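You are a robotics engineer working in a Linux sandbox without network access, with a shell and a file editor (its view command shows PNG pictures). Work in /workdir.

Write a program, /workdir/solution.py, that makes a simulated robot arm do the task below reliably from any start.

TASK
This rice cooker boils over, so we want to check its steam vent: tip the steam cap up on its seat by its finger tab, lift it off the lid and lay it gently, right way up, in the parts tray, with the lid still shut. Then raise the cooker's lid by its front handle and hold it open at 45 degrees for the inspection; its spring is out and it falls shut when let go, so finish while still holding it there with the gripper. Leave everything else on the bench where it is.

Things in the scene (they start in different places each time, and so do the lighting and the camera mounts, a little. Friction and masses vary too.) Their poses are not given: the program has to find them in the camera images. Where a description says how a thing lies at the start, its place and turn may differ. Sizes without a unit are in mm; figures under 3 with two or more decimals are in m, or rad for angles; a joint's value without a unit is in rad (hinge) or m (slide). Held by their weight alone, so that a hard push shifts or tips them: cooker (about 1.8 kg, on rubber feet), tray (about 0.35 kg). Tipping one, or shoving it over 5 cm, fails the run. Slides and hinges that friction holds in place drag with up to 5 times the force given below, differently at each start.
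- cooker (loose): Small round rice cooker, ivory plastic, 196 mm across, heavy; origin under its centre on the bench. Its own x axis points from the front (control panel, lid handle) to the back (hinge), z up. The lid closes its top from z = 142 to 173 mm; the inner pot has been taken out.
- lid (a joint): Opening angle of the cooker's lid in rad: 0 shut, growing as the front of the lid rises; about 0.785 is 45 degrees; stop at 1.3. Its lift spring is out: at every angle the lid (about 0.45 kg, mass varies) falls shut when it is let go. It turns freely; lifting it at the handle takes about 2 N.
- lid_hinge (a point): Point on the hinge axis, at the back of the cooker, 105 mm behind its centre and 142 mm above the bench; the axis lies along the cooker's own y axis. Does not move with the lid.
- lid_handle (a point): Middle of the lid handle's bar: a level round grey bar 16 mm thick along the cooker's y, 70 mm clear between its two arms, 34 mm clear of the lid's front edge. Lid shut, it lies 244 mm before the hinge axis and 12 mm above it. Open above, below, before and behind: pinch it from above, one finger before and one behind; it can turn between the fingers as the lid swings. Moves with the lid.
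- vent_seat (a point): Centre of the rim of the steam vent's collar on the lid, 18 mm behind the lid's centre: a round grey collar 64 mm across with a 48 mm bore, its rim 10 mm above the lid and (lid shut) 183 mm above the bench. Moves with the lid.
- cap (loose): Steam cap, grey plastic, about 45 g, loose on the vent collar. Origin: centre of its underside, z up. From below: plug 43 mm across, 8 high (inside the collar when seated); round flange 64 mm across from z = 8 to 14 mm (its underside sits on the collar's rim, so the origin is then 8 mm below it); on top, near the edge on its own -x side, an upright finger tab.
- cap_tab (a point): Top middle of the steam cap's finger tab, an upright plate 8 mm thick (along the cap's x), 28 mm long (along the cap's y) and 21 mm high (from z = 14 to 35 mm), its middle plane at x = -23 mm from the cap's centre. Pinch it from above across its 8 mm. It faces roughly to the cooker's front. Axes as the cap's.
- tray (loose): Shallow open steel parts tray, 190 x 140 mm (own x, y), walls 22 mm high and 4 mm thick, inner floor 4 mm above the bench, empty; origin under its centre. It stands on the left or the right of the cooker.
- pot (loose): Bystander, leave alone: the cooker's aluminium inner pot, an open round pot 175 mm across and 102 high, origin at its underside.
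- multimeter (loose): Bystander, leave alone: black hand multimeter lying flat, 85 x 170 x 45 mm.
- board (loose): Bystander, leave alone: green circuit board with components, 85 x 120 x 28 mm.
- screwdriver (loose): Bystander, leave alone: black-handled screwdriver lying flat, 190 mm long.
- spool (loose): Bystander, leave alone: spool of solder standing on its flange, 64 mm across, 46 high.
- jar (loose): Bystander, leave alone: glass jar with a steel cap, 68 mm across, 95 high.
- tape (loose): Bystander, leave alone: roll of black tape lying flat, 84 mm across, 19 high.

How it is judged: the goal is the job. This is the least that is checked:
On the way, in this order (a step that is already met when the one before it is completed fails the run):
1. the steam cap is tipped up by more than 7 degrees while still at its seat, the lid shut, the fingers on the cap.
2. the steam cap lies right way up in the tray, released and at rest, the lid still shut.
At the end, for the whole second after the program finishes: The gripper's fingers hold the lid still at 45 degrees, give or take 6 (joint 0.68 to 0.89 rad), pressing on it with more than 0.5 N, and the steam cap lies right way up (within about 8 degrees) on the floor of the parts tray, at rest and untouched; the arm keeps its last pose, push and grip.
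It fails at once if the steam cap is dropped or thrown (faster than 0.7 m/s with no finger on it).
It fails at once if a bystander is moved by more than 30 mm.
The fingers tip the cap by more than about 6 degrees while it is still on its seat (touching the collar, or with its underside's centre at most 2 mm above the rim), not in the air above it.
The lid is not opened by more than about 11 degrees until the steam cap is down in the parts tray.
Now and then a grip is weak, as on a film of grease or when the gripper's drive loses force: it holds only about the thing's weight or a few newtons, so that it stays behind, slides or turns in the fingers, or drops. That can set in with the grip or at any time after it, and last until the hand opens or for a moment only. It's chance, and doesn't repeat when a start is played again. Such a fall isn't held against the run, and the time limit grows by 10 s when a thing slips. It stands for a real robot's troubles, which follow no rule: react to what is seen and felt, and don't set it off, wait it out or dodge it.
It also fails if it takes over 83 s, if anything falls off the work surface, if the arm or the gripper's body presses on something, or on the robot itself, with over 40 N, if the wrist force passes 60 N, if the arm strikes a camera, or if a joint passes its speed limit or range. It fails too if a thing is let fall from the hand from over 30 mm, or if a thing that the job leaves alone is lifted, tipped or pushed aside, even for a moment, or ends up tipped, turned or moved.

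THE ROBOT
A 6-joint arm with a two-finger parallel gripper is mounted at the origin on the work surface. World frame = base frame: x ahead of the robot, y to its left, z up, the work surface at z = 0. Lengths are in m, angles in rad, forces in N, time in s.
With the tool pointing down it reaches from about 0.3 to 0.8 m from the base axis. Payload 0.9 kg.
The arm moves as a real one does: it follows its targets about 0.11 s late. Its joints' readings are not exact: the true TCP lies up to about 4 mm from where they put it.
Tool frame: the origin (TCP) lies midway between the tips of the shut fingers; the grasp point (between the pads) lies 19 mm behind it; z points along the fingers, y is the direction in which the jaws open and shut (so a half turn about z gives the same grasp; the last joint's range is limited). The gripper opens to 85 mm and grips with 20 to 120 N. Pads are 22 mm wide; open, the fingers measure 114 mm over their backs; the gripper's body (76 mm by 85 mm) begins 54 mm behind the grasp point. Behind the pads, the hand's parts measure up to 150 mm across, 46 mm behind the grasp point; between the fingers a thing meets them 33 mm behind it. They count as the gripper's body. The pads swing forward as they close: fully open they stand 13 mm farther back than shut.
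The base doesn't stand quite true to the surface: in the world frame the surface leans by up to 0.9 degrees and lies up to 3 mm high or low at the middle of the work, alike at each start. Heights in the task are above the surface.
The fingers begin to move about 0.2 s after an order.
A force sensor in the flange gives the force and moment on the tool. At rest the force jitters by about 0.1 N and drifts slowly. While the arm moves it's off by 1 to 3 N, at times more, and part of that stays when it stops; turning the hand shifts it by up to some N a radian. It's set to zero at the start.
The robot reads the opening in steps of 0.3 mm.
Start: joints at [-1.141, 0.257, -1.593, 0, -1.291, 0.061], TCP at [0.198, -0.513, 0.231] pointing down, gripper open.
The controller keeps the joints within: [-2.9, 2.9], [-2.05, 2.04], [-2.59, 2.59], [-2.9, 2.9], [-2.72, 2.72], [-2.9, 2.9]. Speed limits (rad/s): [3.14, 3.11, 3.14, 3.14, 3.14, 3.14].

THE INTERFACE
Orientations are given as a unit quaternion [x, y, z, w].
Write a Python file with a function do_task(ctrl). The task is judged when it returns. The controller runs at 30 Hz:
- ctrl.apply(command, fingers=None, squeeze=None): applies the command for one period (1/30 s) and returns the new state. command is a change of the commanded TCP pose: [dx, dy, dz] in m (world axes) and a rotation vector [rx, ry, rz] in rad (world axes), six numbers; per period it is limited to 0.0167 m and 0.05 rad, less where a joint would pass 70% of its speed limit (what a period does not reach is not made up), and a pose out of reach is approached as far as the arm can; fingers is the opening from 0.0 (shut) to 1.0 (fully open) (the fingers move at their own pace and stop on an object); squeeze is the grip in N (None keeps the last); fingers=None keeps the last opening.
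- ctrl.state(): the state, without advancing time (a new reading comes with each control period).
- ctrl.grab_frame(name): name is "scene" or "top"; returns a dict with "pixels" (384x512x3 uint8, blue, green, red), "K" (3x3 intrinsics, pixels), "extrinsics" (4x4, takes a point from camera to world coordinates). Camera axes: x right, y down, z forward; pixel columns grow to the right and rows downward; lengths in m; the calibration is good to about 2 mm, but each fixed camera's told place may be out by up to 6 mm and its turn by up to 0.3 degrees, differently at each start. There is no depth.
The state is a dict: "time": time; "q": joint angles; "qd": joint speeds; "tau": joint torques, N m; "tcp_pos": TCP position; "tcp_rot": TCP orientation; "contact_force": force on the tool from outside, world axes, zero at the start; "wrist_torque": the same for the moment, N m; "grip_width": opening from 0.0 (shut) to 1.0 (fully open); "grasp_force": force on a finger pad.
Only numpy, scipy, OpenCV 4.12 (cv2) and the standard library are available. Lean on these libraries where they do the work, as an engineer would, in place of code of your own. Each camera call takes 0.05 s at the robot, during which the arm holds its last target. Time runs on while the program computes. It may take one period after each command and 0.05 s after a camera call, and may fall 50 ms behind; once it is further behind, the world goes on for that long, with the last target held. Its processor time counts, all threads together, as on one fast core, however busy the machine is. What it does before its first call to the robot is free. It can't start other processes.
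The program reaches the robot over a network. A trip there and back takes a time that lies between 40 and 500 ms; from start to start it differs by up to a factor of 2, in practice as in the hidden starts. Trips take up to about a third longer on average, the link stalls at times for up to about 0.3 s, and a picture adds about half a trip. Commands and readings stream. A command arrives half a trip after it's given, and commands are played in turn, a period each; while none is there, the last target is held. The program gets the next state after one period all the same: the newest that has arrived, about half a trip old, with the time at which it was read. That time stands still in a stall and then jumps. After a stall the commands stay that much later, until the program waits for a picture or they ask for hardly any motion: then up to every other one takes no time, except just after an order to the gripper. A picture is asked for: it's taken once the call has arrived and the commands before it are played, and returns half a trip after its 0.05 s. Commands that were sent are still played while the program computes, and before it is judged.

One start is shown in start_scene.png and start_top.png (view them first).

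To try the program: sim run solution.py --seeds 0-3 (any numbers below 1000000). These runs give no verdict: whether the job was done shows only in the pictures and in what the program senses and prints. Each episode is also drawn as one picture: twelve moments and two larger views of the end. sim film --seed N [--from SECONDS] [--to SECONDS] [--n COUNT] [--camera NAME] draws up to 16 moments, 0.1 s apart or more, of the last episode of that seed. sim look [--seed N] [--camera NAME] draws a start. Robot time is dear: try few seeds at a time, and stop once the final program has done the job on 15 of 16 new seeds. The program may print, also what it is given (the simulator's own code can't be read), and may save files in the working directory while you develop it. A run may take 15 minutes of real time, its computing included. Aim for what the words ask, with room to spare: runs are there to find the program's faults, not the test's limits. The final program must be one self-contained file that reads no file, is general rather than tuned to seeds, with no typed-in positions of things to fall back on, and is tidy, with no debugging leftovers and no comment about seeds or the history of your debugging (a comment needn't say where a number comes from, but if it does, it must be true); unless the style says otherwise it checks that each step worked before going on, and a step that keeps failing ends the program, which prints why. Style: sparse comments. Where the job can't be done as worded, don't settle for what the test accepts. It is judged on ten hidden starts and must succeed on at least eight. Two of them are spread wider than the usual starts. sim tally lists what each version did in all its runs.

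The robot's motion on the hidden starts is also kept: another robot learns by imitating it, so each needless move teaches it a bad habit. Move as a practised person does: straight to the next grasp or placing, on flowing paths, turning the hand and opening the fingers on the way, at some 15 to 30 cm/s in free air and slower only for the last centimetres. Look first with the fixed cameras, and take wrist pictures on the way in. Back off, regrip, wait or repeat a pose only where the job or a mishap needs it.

View /workdir/start_scene.png

View /workdir/start_top.png

```bash
cd /workdir; ls -la; sim --help; sim run --help; sim look --help; sim film --help; nproc; python3 -V; pip list 2>/dev/null
```

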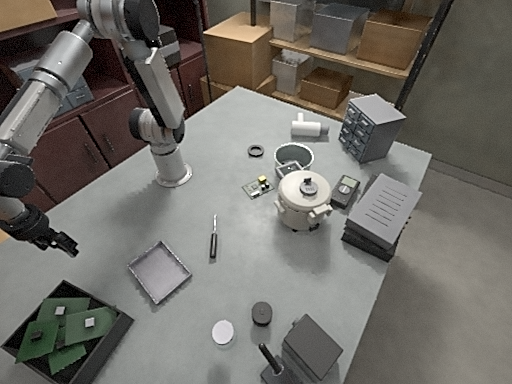

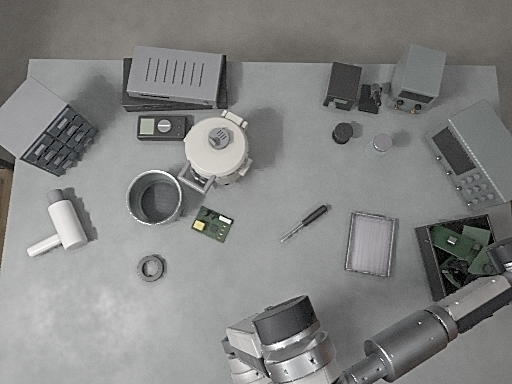

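```text
total 608
drwxr-xr-x  3 agent agent   4096 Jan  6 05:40 .
drwxr-xr-x 23 root  root    4096 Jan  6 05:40 ..
drwxr-xr-x  2 agent agent   4096 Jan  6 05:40 pics
-rw-r--r--  1 agent agent 312953 Jan  1  1970 start_scene.png
-rw-r--r--  1 agent agent 294425 Jan  1  1970 start_top.png
usage: sim [-h] {run,look,film,tally} ...

positional arguments:
  {run,look,film,tally}

options:
  -h, --help            show this help message and exit
usage: sim run [-h] [--seeds SEEDS] [--film] program

positional arguments:
  program

options:
  -h, --help     show this help message and exit
  --seeds SEEDS
  --film
usage: sim look [-h] [--seed SEED] [--camera CAMERA]

options:
  -h, --help       show this help message and exit
  --seed SEED
  --camera CAMERA
usage: sim film [-h] [--seed SEED] [--from START] [--to STOP] [--n N]
                [--camera CAMERA]

options:
  -h, --help       show this help message and exit
  --seed SEED
  --from START
  --to STOP
  --n N
  --camera CAMERA
4
Python 3.13.15
```

```bash
cd /workdir; sim look --seed 1; sim look --seed 1 --camera top; ls -la pics; python3 -c "
import numpy,scipy,cv2;print(numpy.__version__,scipy.__version__,cv2.__version__)"; python3 -c "import matplotlib"; sim tally
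```

```text
picture: /workdir/pics/look_1.png
picture: /workdir/pics/look_2.png
total 612
drwxr-xr-x 2 agent agent   4096 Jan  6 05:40 .
drwxr-xr-x 3 agent agent   4096 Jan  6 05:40 ..
-rw-r--r-- 1 agent agent 318237 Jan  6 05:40 look_1.png
-rw-r--r-- 1 agent agent 296322 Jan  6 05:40 look_2.png
2.3.5 1.16.1 4.12.0
no runs yet
Traceback (most recent call last):
  File "<string>", line 1, in <module>
    import matplotlib
ModuleNotFoundError: No module named 'matplotlib'
```

```bash
cd /workdir; mkdir -p data; cat > capture.py <<'E'
import numpy as np, pickle, time, os
def do_task(ctrl):
    s=ctrl.state()
    fr=[{n:ctrl.grab_frame(n) for n in("scene","top")} for i in range(2)]
    tag="%06d"%(int(fr[0]['top']['extrinsics'][0,3]*1e8)%1000000)
    pickle.dump((s,fr),open(f"/workdir/data/{tag}.pkl","wb"))
    print(tag, ctrl.state()['time'])
    np.set_printoptions(precision=4,suppress=True)
    for n in fr[0]: print(n,fr[0][n]['K'].ravel(),fr[0][n]['extrinsics'][:3].ravel())
    print(s)
E
time sim run capture.py --seeds 0-7
```

```text
seed 0: ran (2.17 s)
  peaks (forces smoothed over 0.04 s; joint_speed as a share of its limit): {'wrist_N': 0.03, 'joint_speed': 0.0}
  printed:
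    483377 0.8167
    scene [255.335    0.     255.9798   0.     255.335  194.2306   0.       0.
       1.    ] [ 0.8001  0.4609 -0.384   0.8117  0.5999 -0.6171  0.5093 -0.4731 -0.0022
     -0.6378 -0.7702  0.8883]
    top [383.3049   0.     251.7196   0.     383.3049 192.5873   0.       0.
       1.    ] [-0.0073 -0.9806  0.196   0.2248 -0.9999  0.0054 -0.0102  0.0224  0.009
     -0.196  -0.9806  1.2606]
    {'time': 0.0, 'q': array([-1.1414,  0.2577, -1.594 ,  0.0001, -1.2911,  0.0606]), 'qd': array([ 0.0002, -0.0002, -0.0012,  0.0003, -0.    , -0.0008]), 'tau': array([  0.0981, -26.2109,  12.8501,  -0.6152,  -0.027 ,   0.0184]), 'tcp_pos': array([ 0.1982, -0.5127,  0.2307]), 'tcp_rot': array([ 0.8248, -0.5655, -0.0005, -0.0003]), 'contact_force': array([0., 0., 0.]), 'wrist_torque': array([-0.    , -0.0005,  0.0003]), 'grasp_force': 0.0, 'grip_width': 1.0011709601873535}
seed 1: ran (2.02 s)
  peaks (forces smoothed over 0.04 s; joint_speed as a share of its limit): {'wrist_N': 0.03, 'joint_speed': 0.0}
  printed:
    729554 0.6833
    scene [255.335    0.     255.9798   0.     255.335  194.2306   0.       0.
       1.    ] [ 0.8112  0.4361 -0.3897  0.8146  0.5848 -0.6003  0.5456 -0.4948  0.004
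     -0.6705 -0.7419  0.8501]
    top [383.3049   0.     251.7196   0.     383.3049 192.5873   0.       0.
       1.    ] [-0.0415 -0.9781  0.204   0.2073 -0.9991  0.041  -0.0064  0.0331 -0.0021
     -0.2041 -0.979   1.2816]
    {'time': 0.0, 'q': array([-1.1414,  0.2577, -1.594 ,  0.0001, -1.2911,  0.0606]), 'qd': array([-0.0003,  0.0001, -0.0011,  0.0005,  0.0012, -0.0002]), 'tau': array([  0.1081, -26.2713,  12.8729,  -0.6084,   0.024 ,   0.0429]), 'tcp_pos': array([ 0.1982, -0.5127,  0.2307]), 'tcp_rot': array([ 0.8248, -0.5655, -0.0005, -0.0003]), 'contact_force': array([0., 0., 0.]), 'wrist_torque': array([0.0063, 0.0042, 0.0024]), 'grasp_force': 0.0, 'grip_width': 1.0011709601873535}
seed 2: ran (2.18 s)
  peaks (forces smoothed over 0.04 s; joint_speed as a share of its limit): {'wrist_N': 0.03, 'joint_speed': 0.0}
  printed:
    871687 0.8333
    scene [255.335    0.     255.9798   0.     255.335  194.2306   0.       0.
       1.    ] [ 0.7962  0.4577 -0.3956  0.831   0.6047 -0.6219  0.4975 -0.467  -0.0183
     -0.6354 -0.772   0.8741]
    top [383.3049   0.     251.7196   0.     383.3049 192.5873   0.       0.
       1.    ] [ 0.0143 -0.9798  0.1995  0.2187 -0.9993 -0.021  -0.0318  0.0501  0.0353
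     -0.1989 -0.9794  1.2868]
    {'time': 0.0, 'q': array([-1.1414,  0.2577, -1.594 ,  0.0001, -1.2911,  0.0606]), 'qd': array([-0.0004, -0.0003, -0.0001,  0.0007,  0.0009, -0.0013]), 'tau': array([  0.0983, -26.3119,  12.8483,  -0.6162,  -0.0228,  -0.0332]), 'tcp_pos': array([ 0.1982, -0.5127,  0.2307]), 'tcp_rot': array([ 0.8248, -0.5655, -0.0005, -0.0003]), 'contact_force': array([0., 0., 0.]), 'wrist_torque': array([-0.0001,  0.0009,  0.0007]), 'grasp_force': 0.0, 'grip_width': 1.0011709601873535}
seed 3: ran (2.0 s)
  peaks (forces smoothed over 0.04 s; joint_speed as a share of its limit): {'wrist_N': 0.03, 'joint_speed': 0.0}
  printed:
    174509 0.6583
    scene [255.335    0.     255.9798   0.     255.335  194.2306   0.       0.
       1.    ] [ 0.7959  0.4613 -0.3921  0.8303  0.6054 -0.6137  0.5068 -0.4825 -0.0069
     -0.6407 -0.7677  0.8755]
    top [383.3049   0.     251.7196   0.     383.3049 192.5873   0.       0.
       1.    ] [ 0.0231 -0.9852  0.1696  0.2317 -0.9997 -0.0229  0.003   0.0333  0.001
     -0.1696 -0.9855  1.2878]
    {'time': 0.0, 'q': array([-1.1414,  0.2577, -1.594 ,  0.0001, -1.2911,  0.0606]), 'qd': array([-0.0005,  0.0003, -0.0005,  0.0009,  0.0004, -0.0011]), 'tau': array([  0.0597, -26.3801,  12.8379,  -0.5645,  -0.001 ,  -0.0066]), 'tcp_pos': array([ 0.1982, -0.5127,  0.2307]), 'tcp_rot': array([ 0.8248, -0.5655, -0.0005, -0.0003]), 'contact_force': array([0., 0., 0.]), 'wrist_torque': array([-0.005 ,  0.0008,  0.0038]), 'grasp_force': 0.0, 'grip_width': 1.0011709601873535}
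seed 4: ran (2.2 s)
  peaks (forces smoothed over 0.04 s; joint_speed as a share of its limit): {'wrist_N': 0.03, 'joint_speed': 0.0}
  printed:
    834634 0.85
    scene [255.335    0.     255.9798   0.     255.335  194.2306   0.       0.
       1.    ] [ 0.7858  0.4588 -0.4147  0.8278  0.6183 -0.5957  0.5126 -0.4574 -0.0119
     -0.6593 -0.7518  0.8749]
    top [383.3049   0.     251.7196   0.     383.3049 192.5873   0.       0.
       1.    ] [ 0.0922 -0.9744  0.205   0.2083 -0.9957 -0.0925  0.0082  0.02    0.011
     -0.2048 -0.9787  1.2851]
    {'time': 0.0, 'q': array([-1.1414,  0.2577, -1.594 ,  0.0001, -1.2911,  0.0606]), 'qd': array([-0.0002,  0.0002, -0.0007,  0.0002,  0.0002, -0.0007]), 'tau': array([  0.0903, -26.3477,  12.8377,  -0.5979,  -0.064 ,  -0.0252]), 'tcp_pos': array([ 0.1982, -0.5127,  0.2307]), 'tcp_rot': array([ 0.8248, -0.5655, -0.0005, -0.0003]), 'contact_force': array([0., 0., 0.]), 'wrist_torque': array([ 0.0009, -0.0016,  0.0077]), 'grasp_force': 0.0, 'grip_width': 1.0011709601873535}
seed 5: ran (2.41 s)
  peaks (forces smoothed over 0.04 s; joint_speed as a share of its limit): {'wrist_N': 0.03, 'joint_speed': 0.0}
  printed:
    726258 1.0417
    scene [255.335    0.     255.9798   0.     255.335  194.2306   0.       0.
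       1.    ] [ 0.8054  0.4561 -0.3787  0.8181  0.5927 -0.6094  0.5266 -0.4854  0.0094
     -0.6485 -0.7611  0.8743]
    top [383.3049   0.     251.7196   0.     383.3049 192.5873   0.       0.
       1.    ] [-0.016  -0.9813  0.192   0.2173 -0.9996  0.0112 -0.0263  0.0449  0.0237
     -0.1923 -0.981   1.2726]
    {'time': 0.0, 'q': array([-1.1414,  0.2577, -1.594 ,  0.0001, -1.2911,  0.0606]), 'qd': array([ 0.    ,  0.0007, -0.0008, -0.    ,  0.0007, -0.0008]), 'tau': array([  0.0948, -26.4321,  12.7915,  -0.5766,  -0.0763,   0.0215]), 'tcp_pos': array([ 0.1982, -0.5127,  0.2307]), 'tcp_rot': array([ 0.8248, -0.5655, -0.0005, -0.0003]), 'contact_force': array([0., 0., 0.]), 'wrist_torque': array([-0.0074, -0.0026, -0.0006]), 'grasp_force': 0.0, 'grip_width': 1.0011709601873535}
seed 6: ran (2.01 s)
  peaks (forces smoothed over 0.04 s; joint_speed as a share of its limit): {'wrist_N': 0.03, 'joint_speed': 0.0}
  printed:
    442533 0.6667
    scene [255.335    0.     255.9798   0.     255.335  194.2306   0.       0.
       1.    ] [ 0.8069  0.4489 -0.3839  0.8134  0.5906 -0.6127  0.5252 -0.4789  0.0006
     -0.6505 -0.7595  0.8809]
    top [383.3049   0.     251.7196   0.     383.3049 192.5873   0.       0.
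       1.    ] [ 0.0126 -0.9836  0.1802  0.2444 -0.9999 -0.0143 -0.0085  0.0189  0.0109
     -0.18   -0.9836  1.2752]
    {'time': 0.0, 'q': array([-1.1414,  0.2577, -1.594 ,  0.0001, -1.2911,  0.0606]), 'qd': array([-0.0005,  0.0006, -0.0005,  0.0002,  0.0003, -0.0006]), 'tau': array([  0.0759, -26.3525,  12.8452,  -0.5547,   0.0213,   0.0206]), 'tcp_pos': array([ 0.1982, -0.5127,  0.2307]), 'tcp_rot': array([ 0.8248, -0.5655, -0.0005, -0.0003]), 'contact_force': array([0., 0., 0.]), 'wrist_torque': array([ 0.0009, -0.005 ,  0.0034]), 'grasp_force': 0.0, 'grip_width': 1.0011709601873535}
seed 7: ran (2.34 s)
  peaks (forces smoothed over 0.04 s; joint_speed as a share of its limit): {'wrist_N': 0.03, 'joint_speed': 0.0}
  printed:
    411628 0.975
    scene [255.335    0.     255.9798   0.     255.335  194.2306   0.       0.
       1.    ] [ 0.8275  0.4127 -0.3807  0.806   0.561  -0.6356  0.5303 -0.4905 -0.0231
     -0.6524 -0.7575  0.8494]
    top [383.3049   0.     251.7196   0.     383.3049 192.5873   0.       0.
       1.    ] [ 0.1136 -0.9714  0.2084  0.2041 -0.9934 -0.1141  0.0099  0.0236  0.0142
     -0.2081 -0.978   1.2657]
    {'time': 0.0, 'q': array([-1.1414,  0.2577, -1.594 ,  0.0001, -1.2911,  0.0606]), 'qd': array([-0.0004,  0.    , -0.0005,  0.0006,  0.001 , -0.0012]), 'tau': array([  0.0891, -26.3006,  12.8079,  -0.5108,  -0.0581,  -0.0641]), 'tcp_pos': array([ 0.1982, -0.5127,  0.2307]), 'tcp_rot': array([ 0.8248, -0.5655, -0.0005, -0.0003]), 'contact_force': array([0., 0., 0.]), 'wrist_torque': array([ 0.0058, -0.002 , -0.0054]), 'grasp_force': 0.0, 'grip_width': 1.0011709601873535}
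8 run

real	0m12.535s
user	0m0.033s
sys	0m0.000s
```

```bash
cd /workdir; cat > dev.py <<'E'
import numpy as np, pickle, glob, os, cv2
def load():
    fs=sorted(glob.glob('/workdir/data/*.pkl'),key=os.path.getmtime)
    return {os.path.basename(f)[:-4]:pickle.load(open(f,'rb')) for f in fs}
def mosaic(ims,n):
    ims=list(ims)
    while len(ims)%n: ims.append(np.zeros_like(ims[0]))
    return np.vstack([np.hstack(ims[i:i+n]) for i in range(0,len(ims),n)])
E
python3 -c "
from dev import *
D=load()
for n in('top','scene'): cv2.imwrite(f'm_{n}.png',mosaic([d[1][0][n]['pixels'] for d in D.values()],3))
print(list(D))
d=list(D.values())[0][1]
print(np.std(d[0]['top']['pixels'].astype(float)-d[1]['top']['pixels']))
"
```

View /workdir/m_top.png

View /workdir/m_scene.png

```text
['729554', '174509', '871687', '483377', '834634', '442533', '411628', '726258']
3.7393347329038176
```

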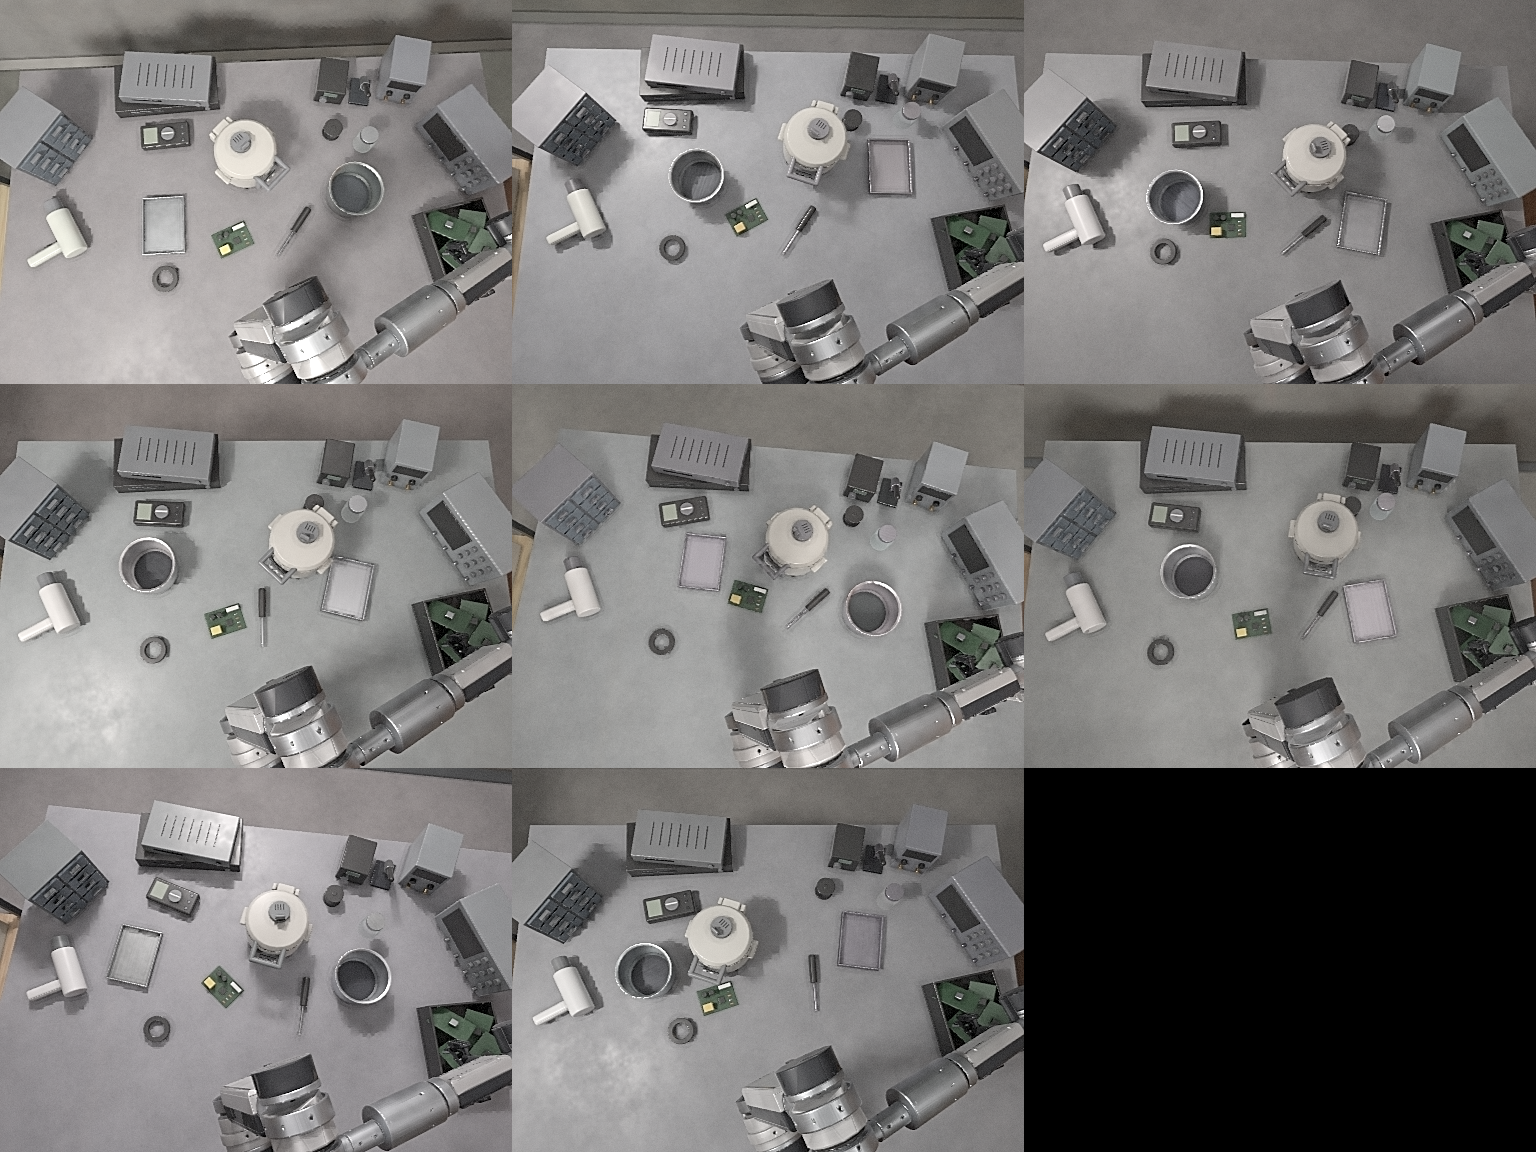

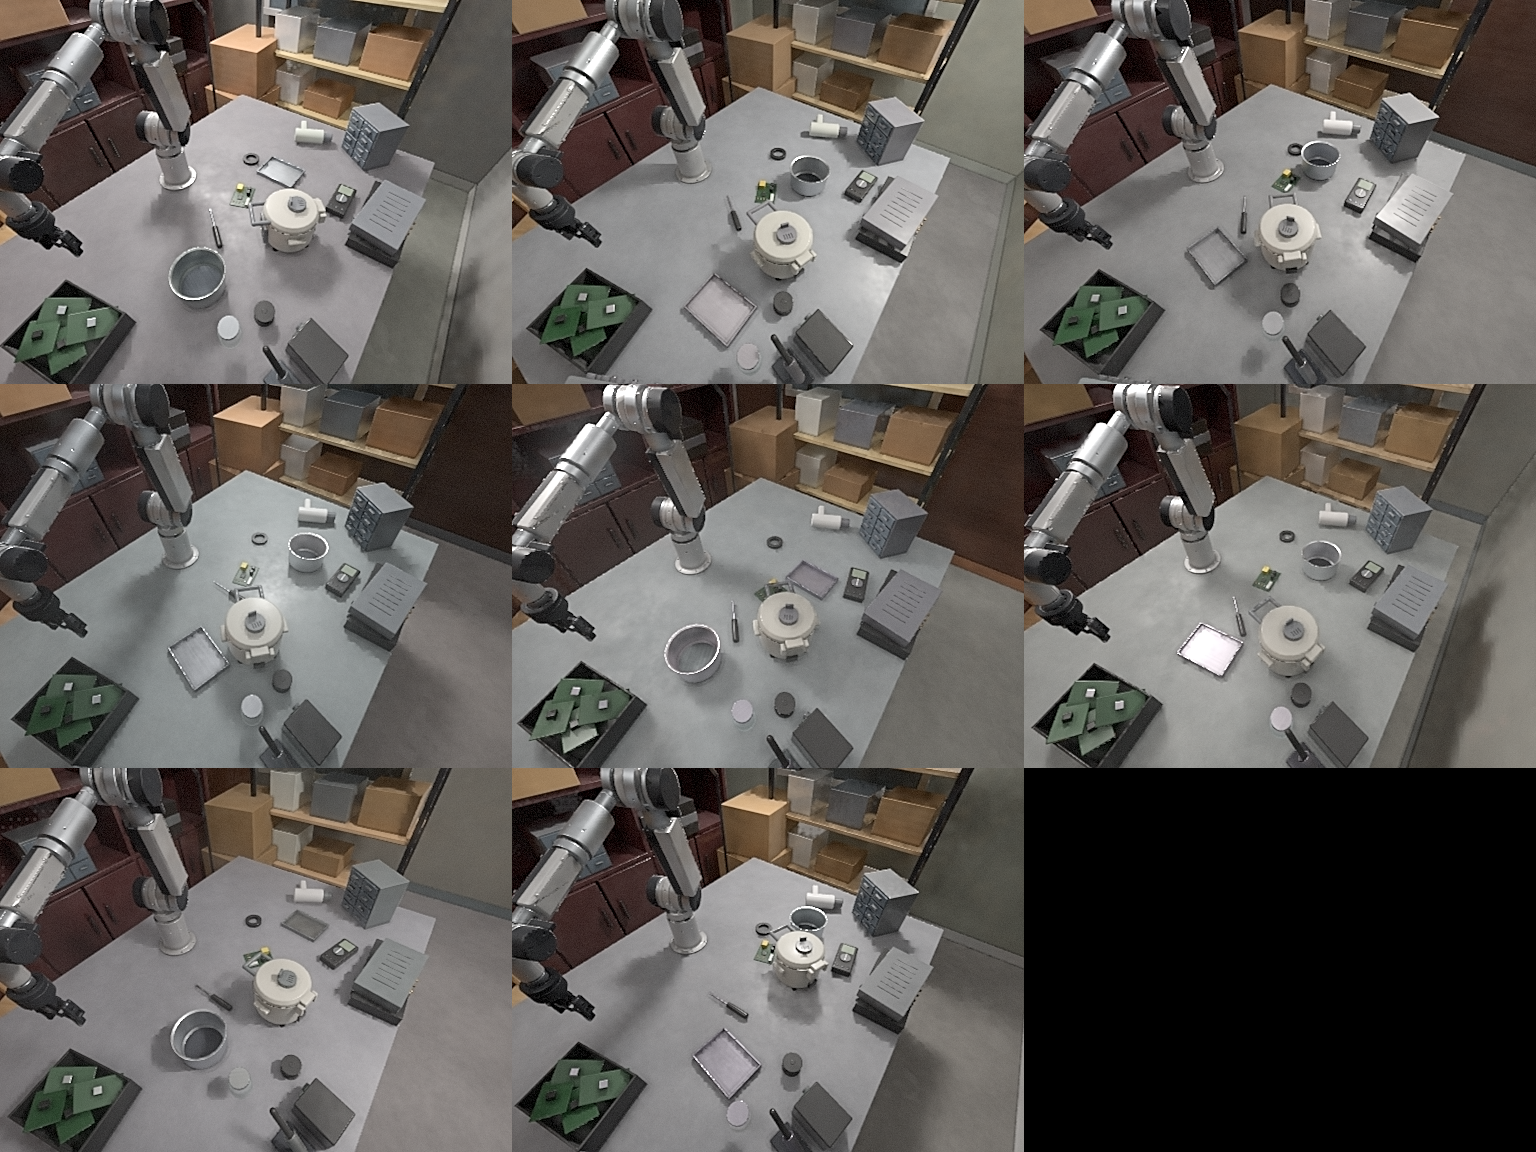

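```bash
cd /workdir; cat >> dev.py <<'E'
def proj(f,P):
    T=np.linalg.inv(f['extrinsics']); c=np.asarray(P)@T[:3,:3].T+T[:3,3]; u=c@f['K'].T
    return u[...,:2]/u[...,2:]
def back(f,uv,z):
    d=f['extrinsics'][:3,:3]@np.linalg.inv(f['K'])@np.r_[uv,1]; o=f['extrinsics'][:3,3]
    return o+d*(z-o[2])/d[2]
def crop(f,P,h=48,s=5):
    u=proj(f,P); M=np.array([[s,0,-(u[0]-h)*s],[0,s,-(u[1]-h)*s]])
    return cv2.warpAffine(f['pixels'],M,(2*h*s,2*h*s),flags=cv2.INTER_CUBIC)
E
python3 -c "
from dev import *
D=load()
px=[(245,148),(303,137),(291,155),(302,157),(285,153),(303,145),(277,150),(207,169)]
ims=[]
for (k,d),p in zip(D.items(),px):
    P=back(d[1][0]['top'],p,.17);print(k,P)
    ims+=[crop(d[1][0][n],P-[0,0,.02],48,5) for n in('top','scene')]
cv2.imwrite('a.png',mosaic(ims[:8],4));cv2.imwrite('b.png',mosaic(ims[8:],4))
"
```

View /workdir/a.png

View /workdir/b.png

```text
729554 [0.57793818 0.0404699  0.17      ]
174509 [ 0.59892105 -0.11498748  0.17      ]
871687 [ 0.56560773 -0.10416426  0.17      ]
483377 [ 0.54942594 -0.13863016  0.17      ]
834634 [ 0.57390984 -0.0600428   0.17      ]
442533 [ 0.59445419 -0.14281256  0.17      ]
411628 [ 0.5760158  -0.02579237  0.17      ]
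726258 [0.50567627 0.14653948 0.17      ]
```

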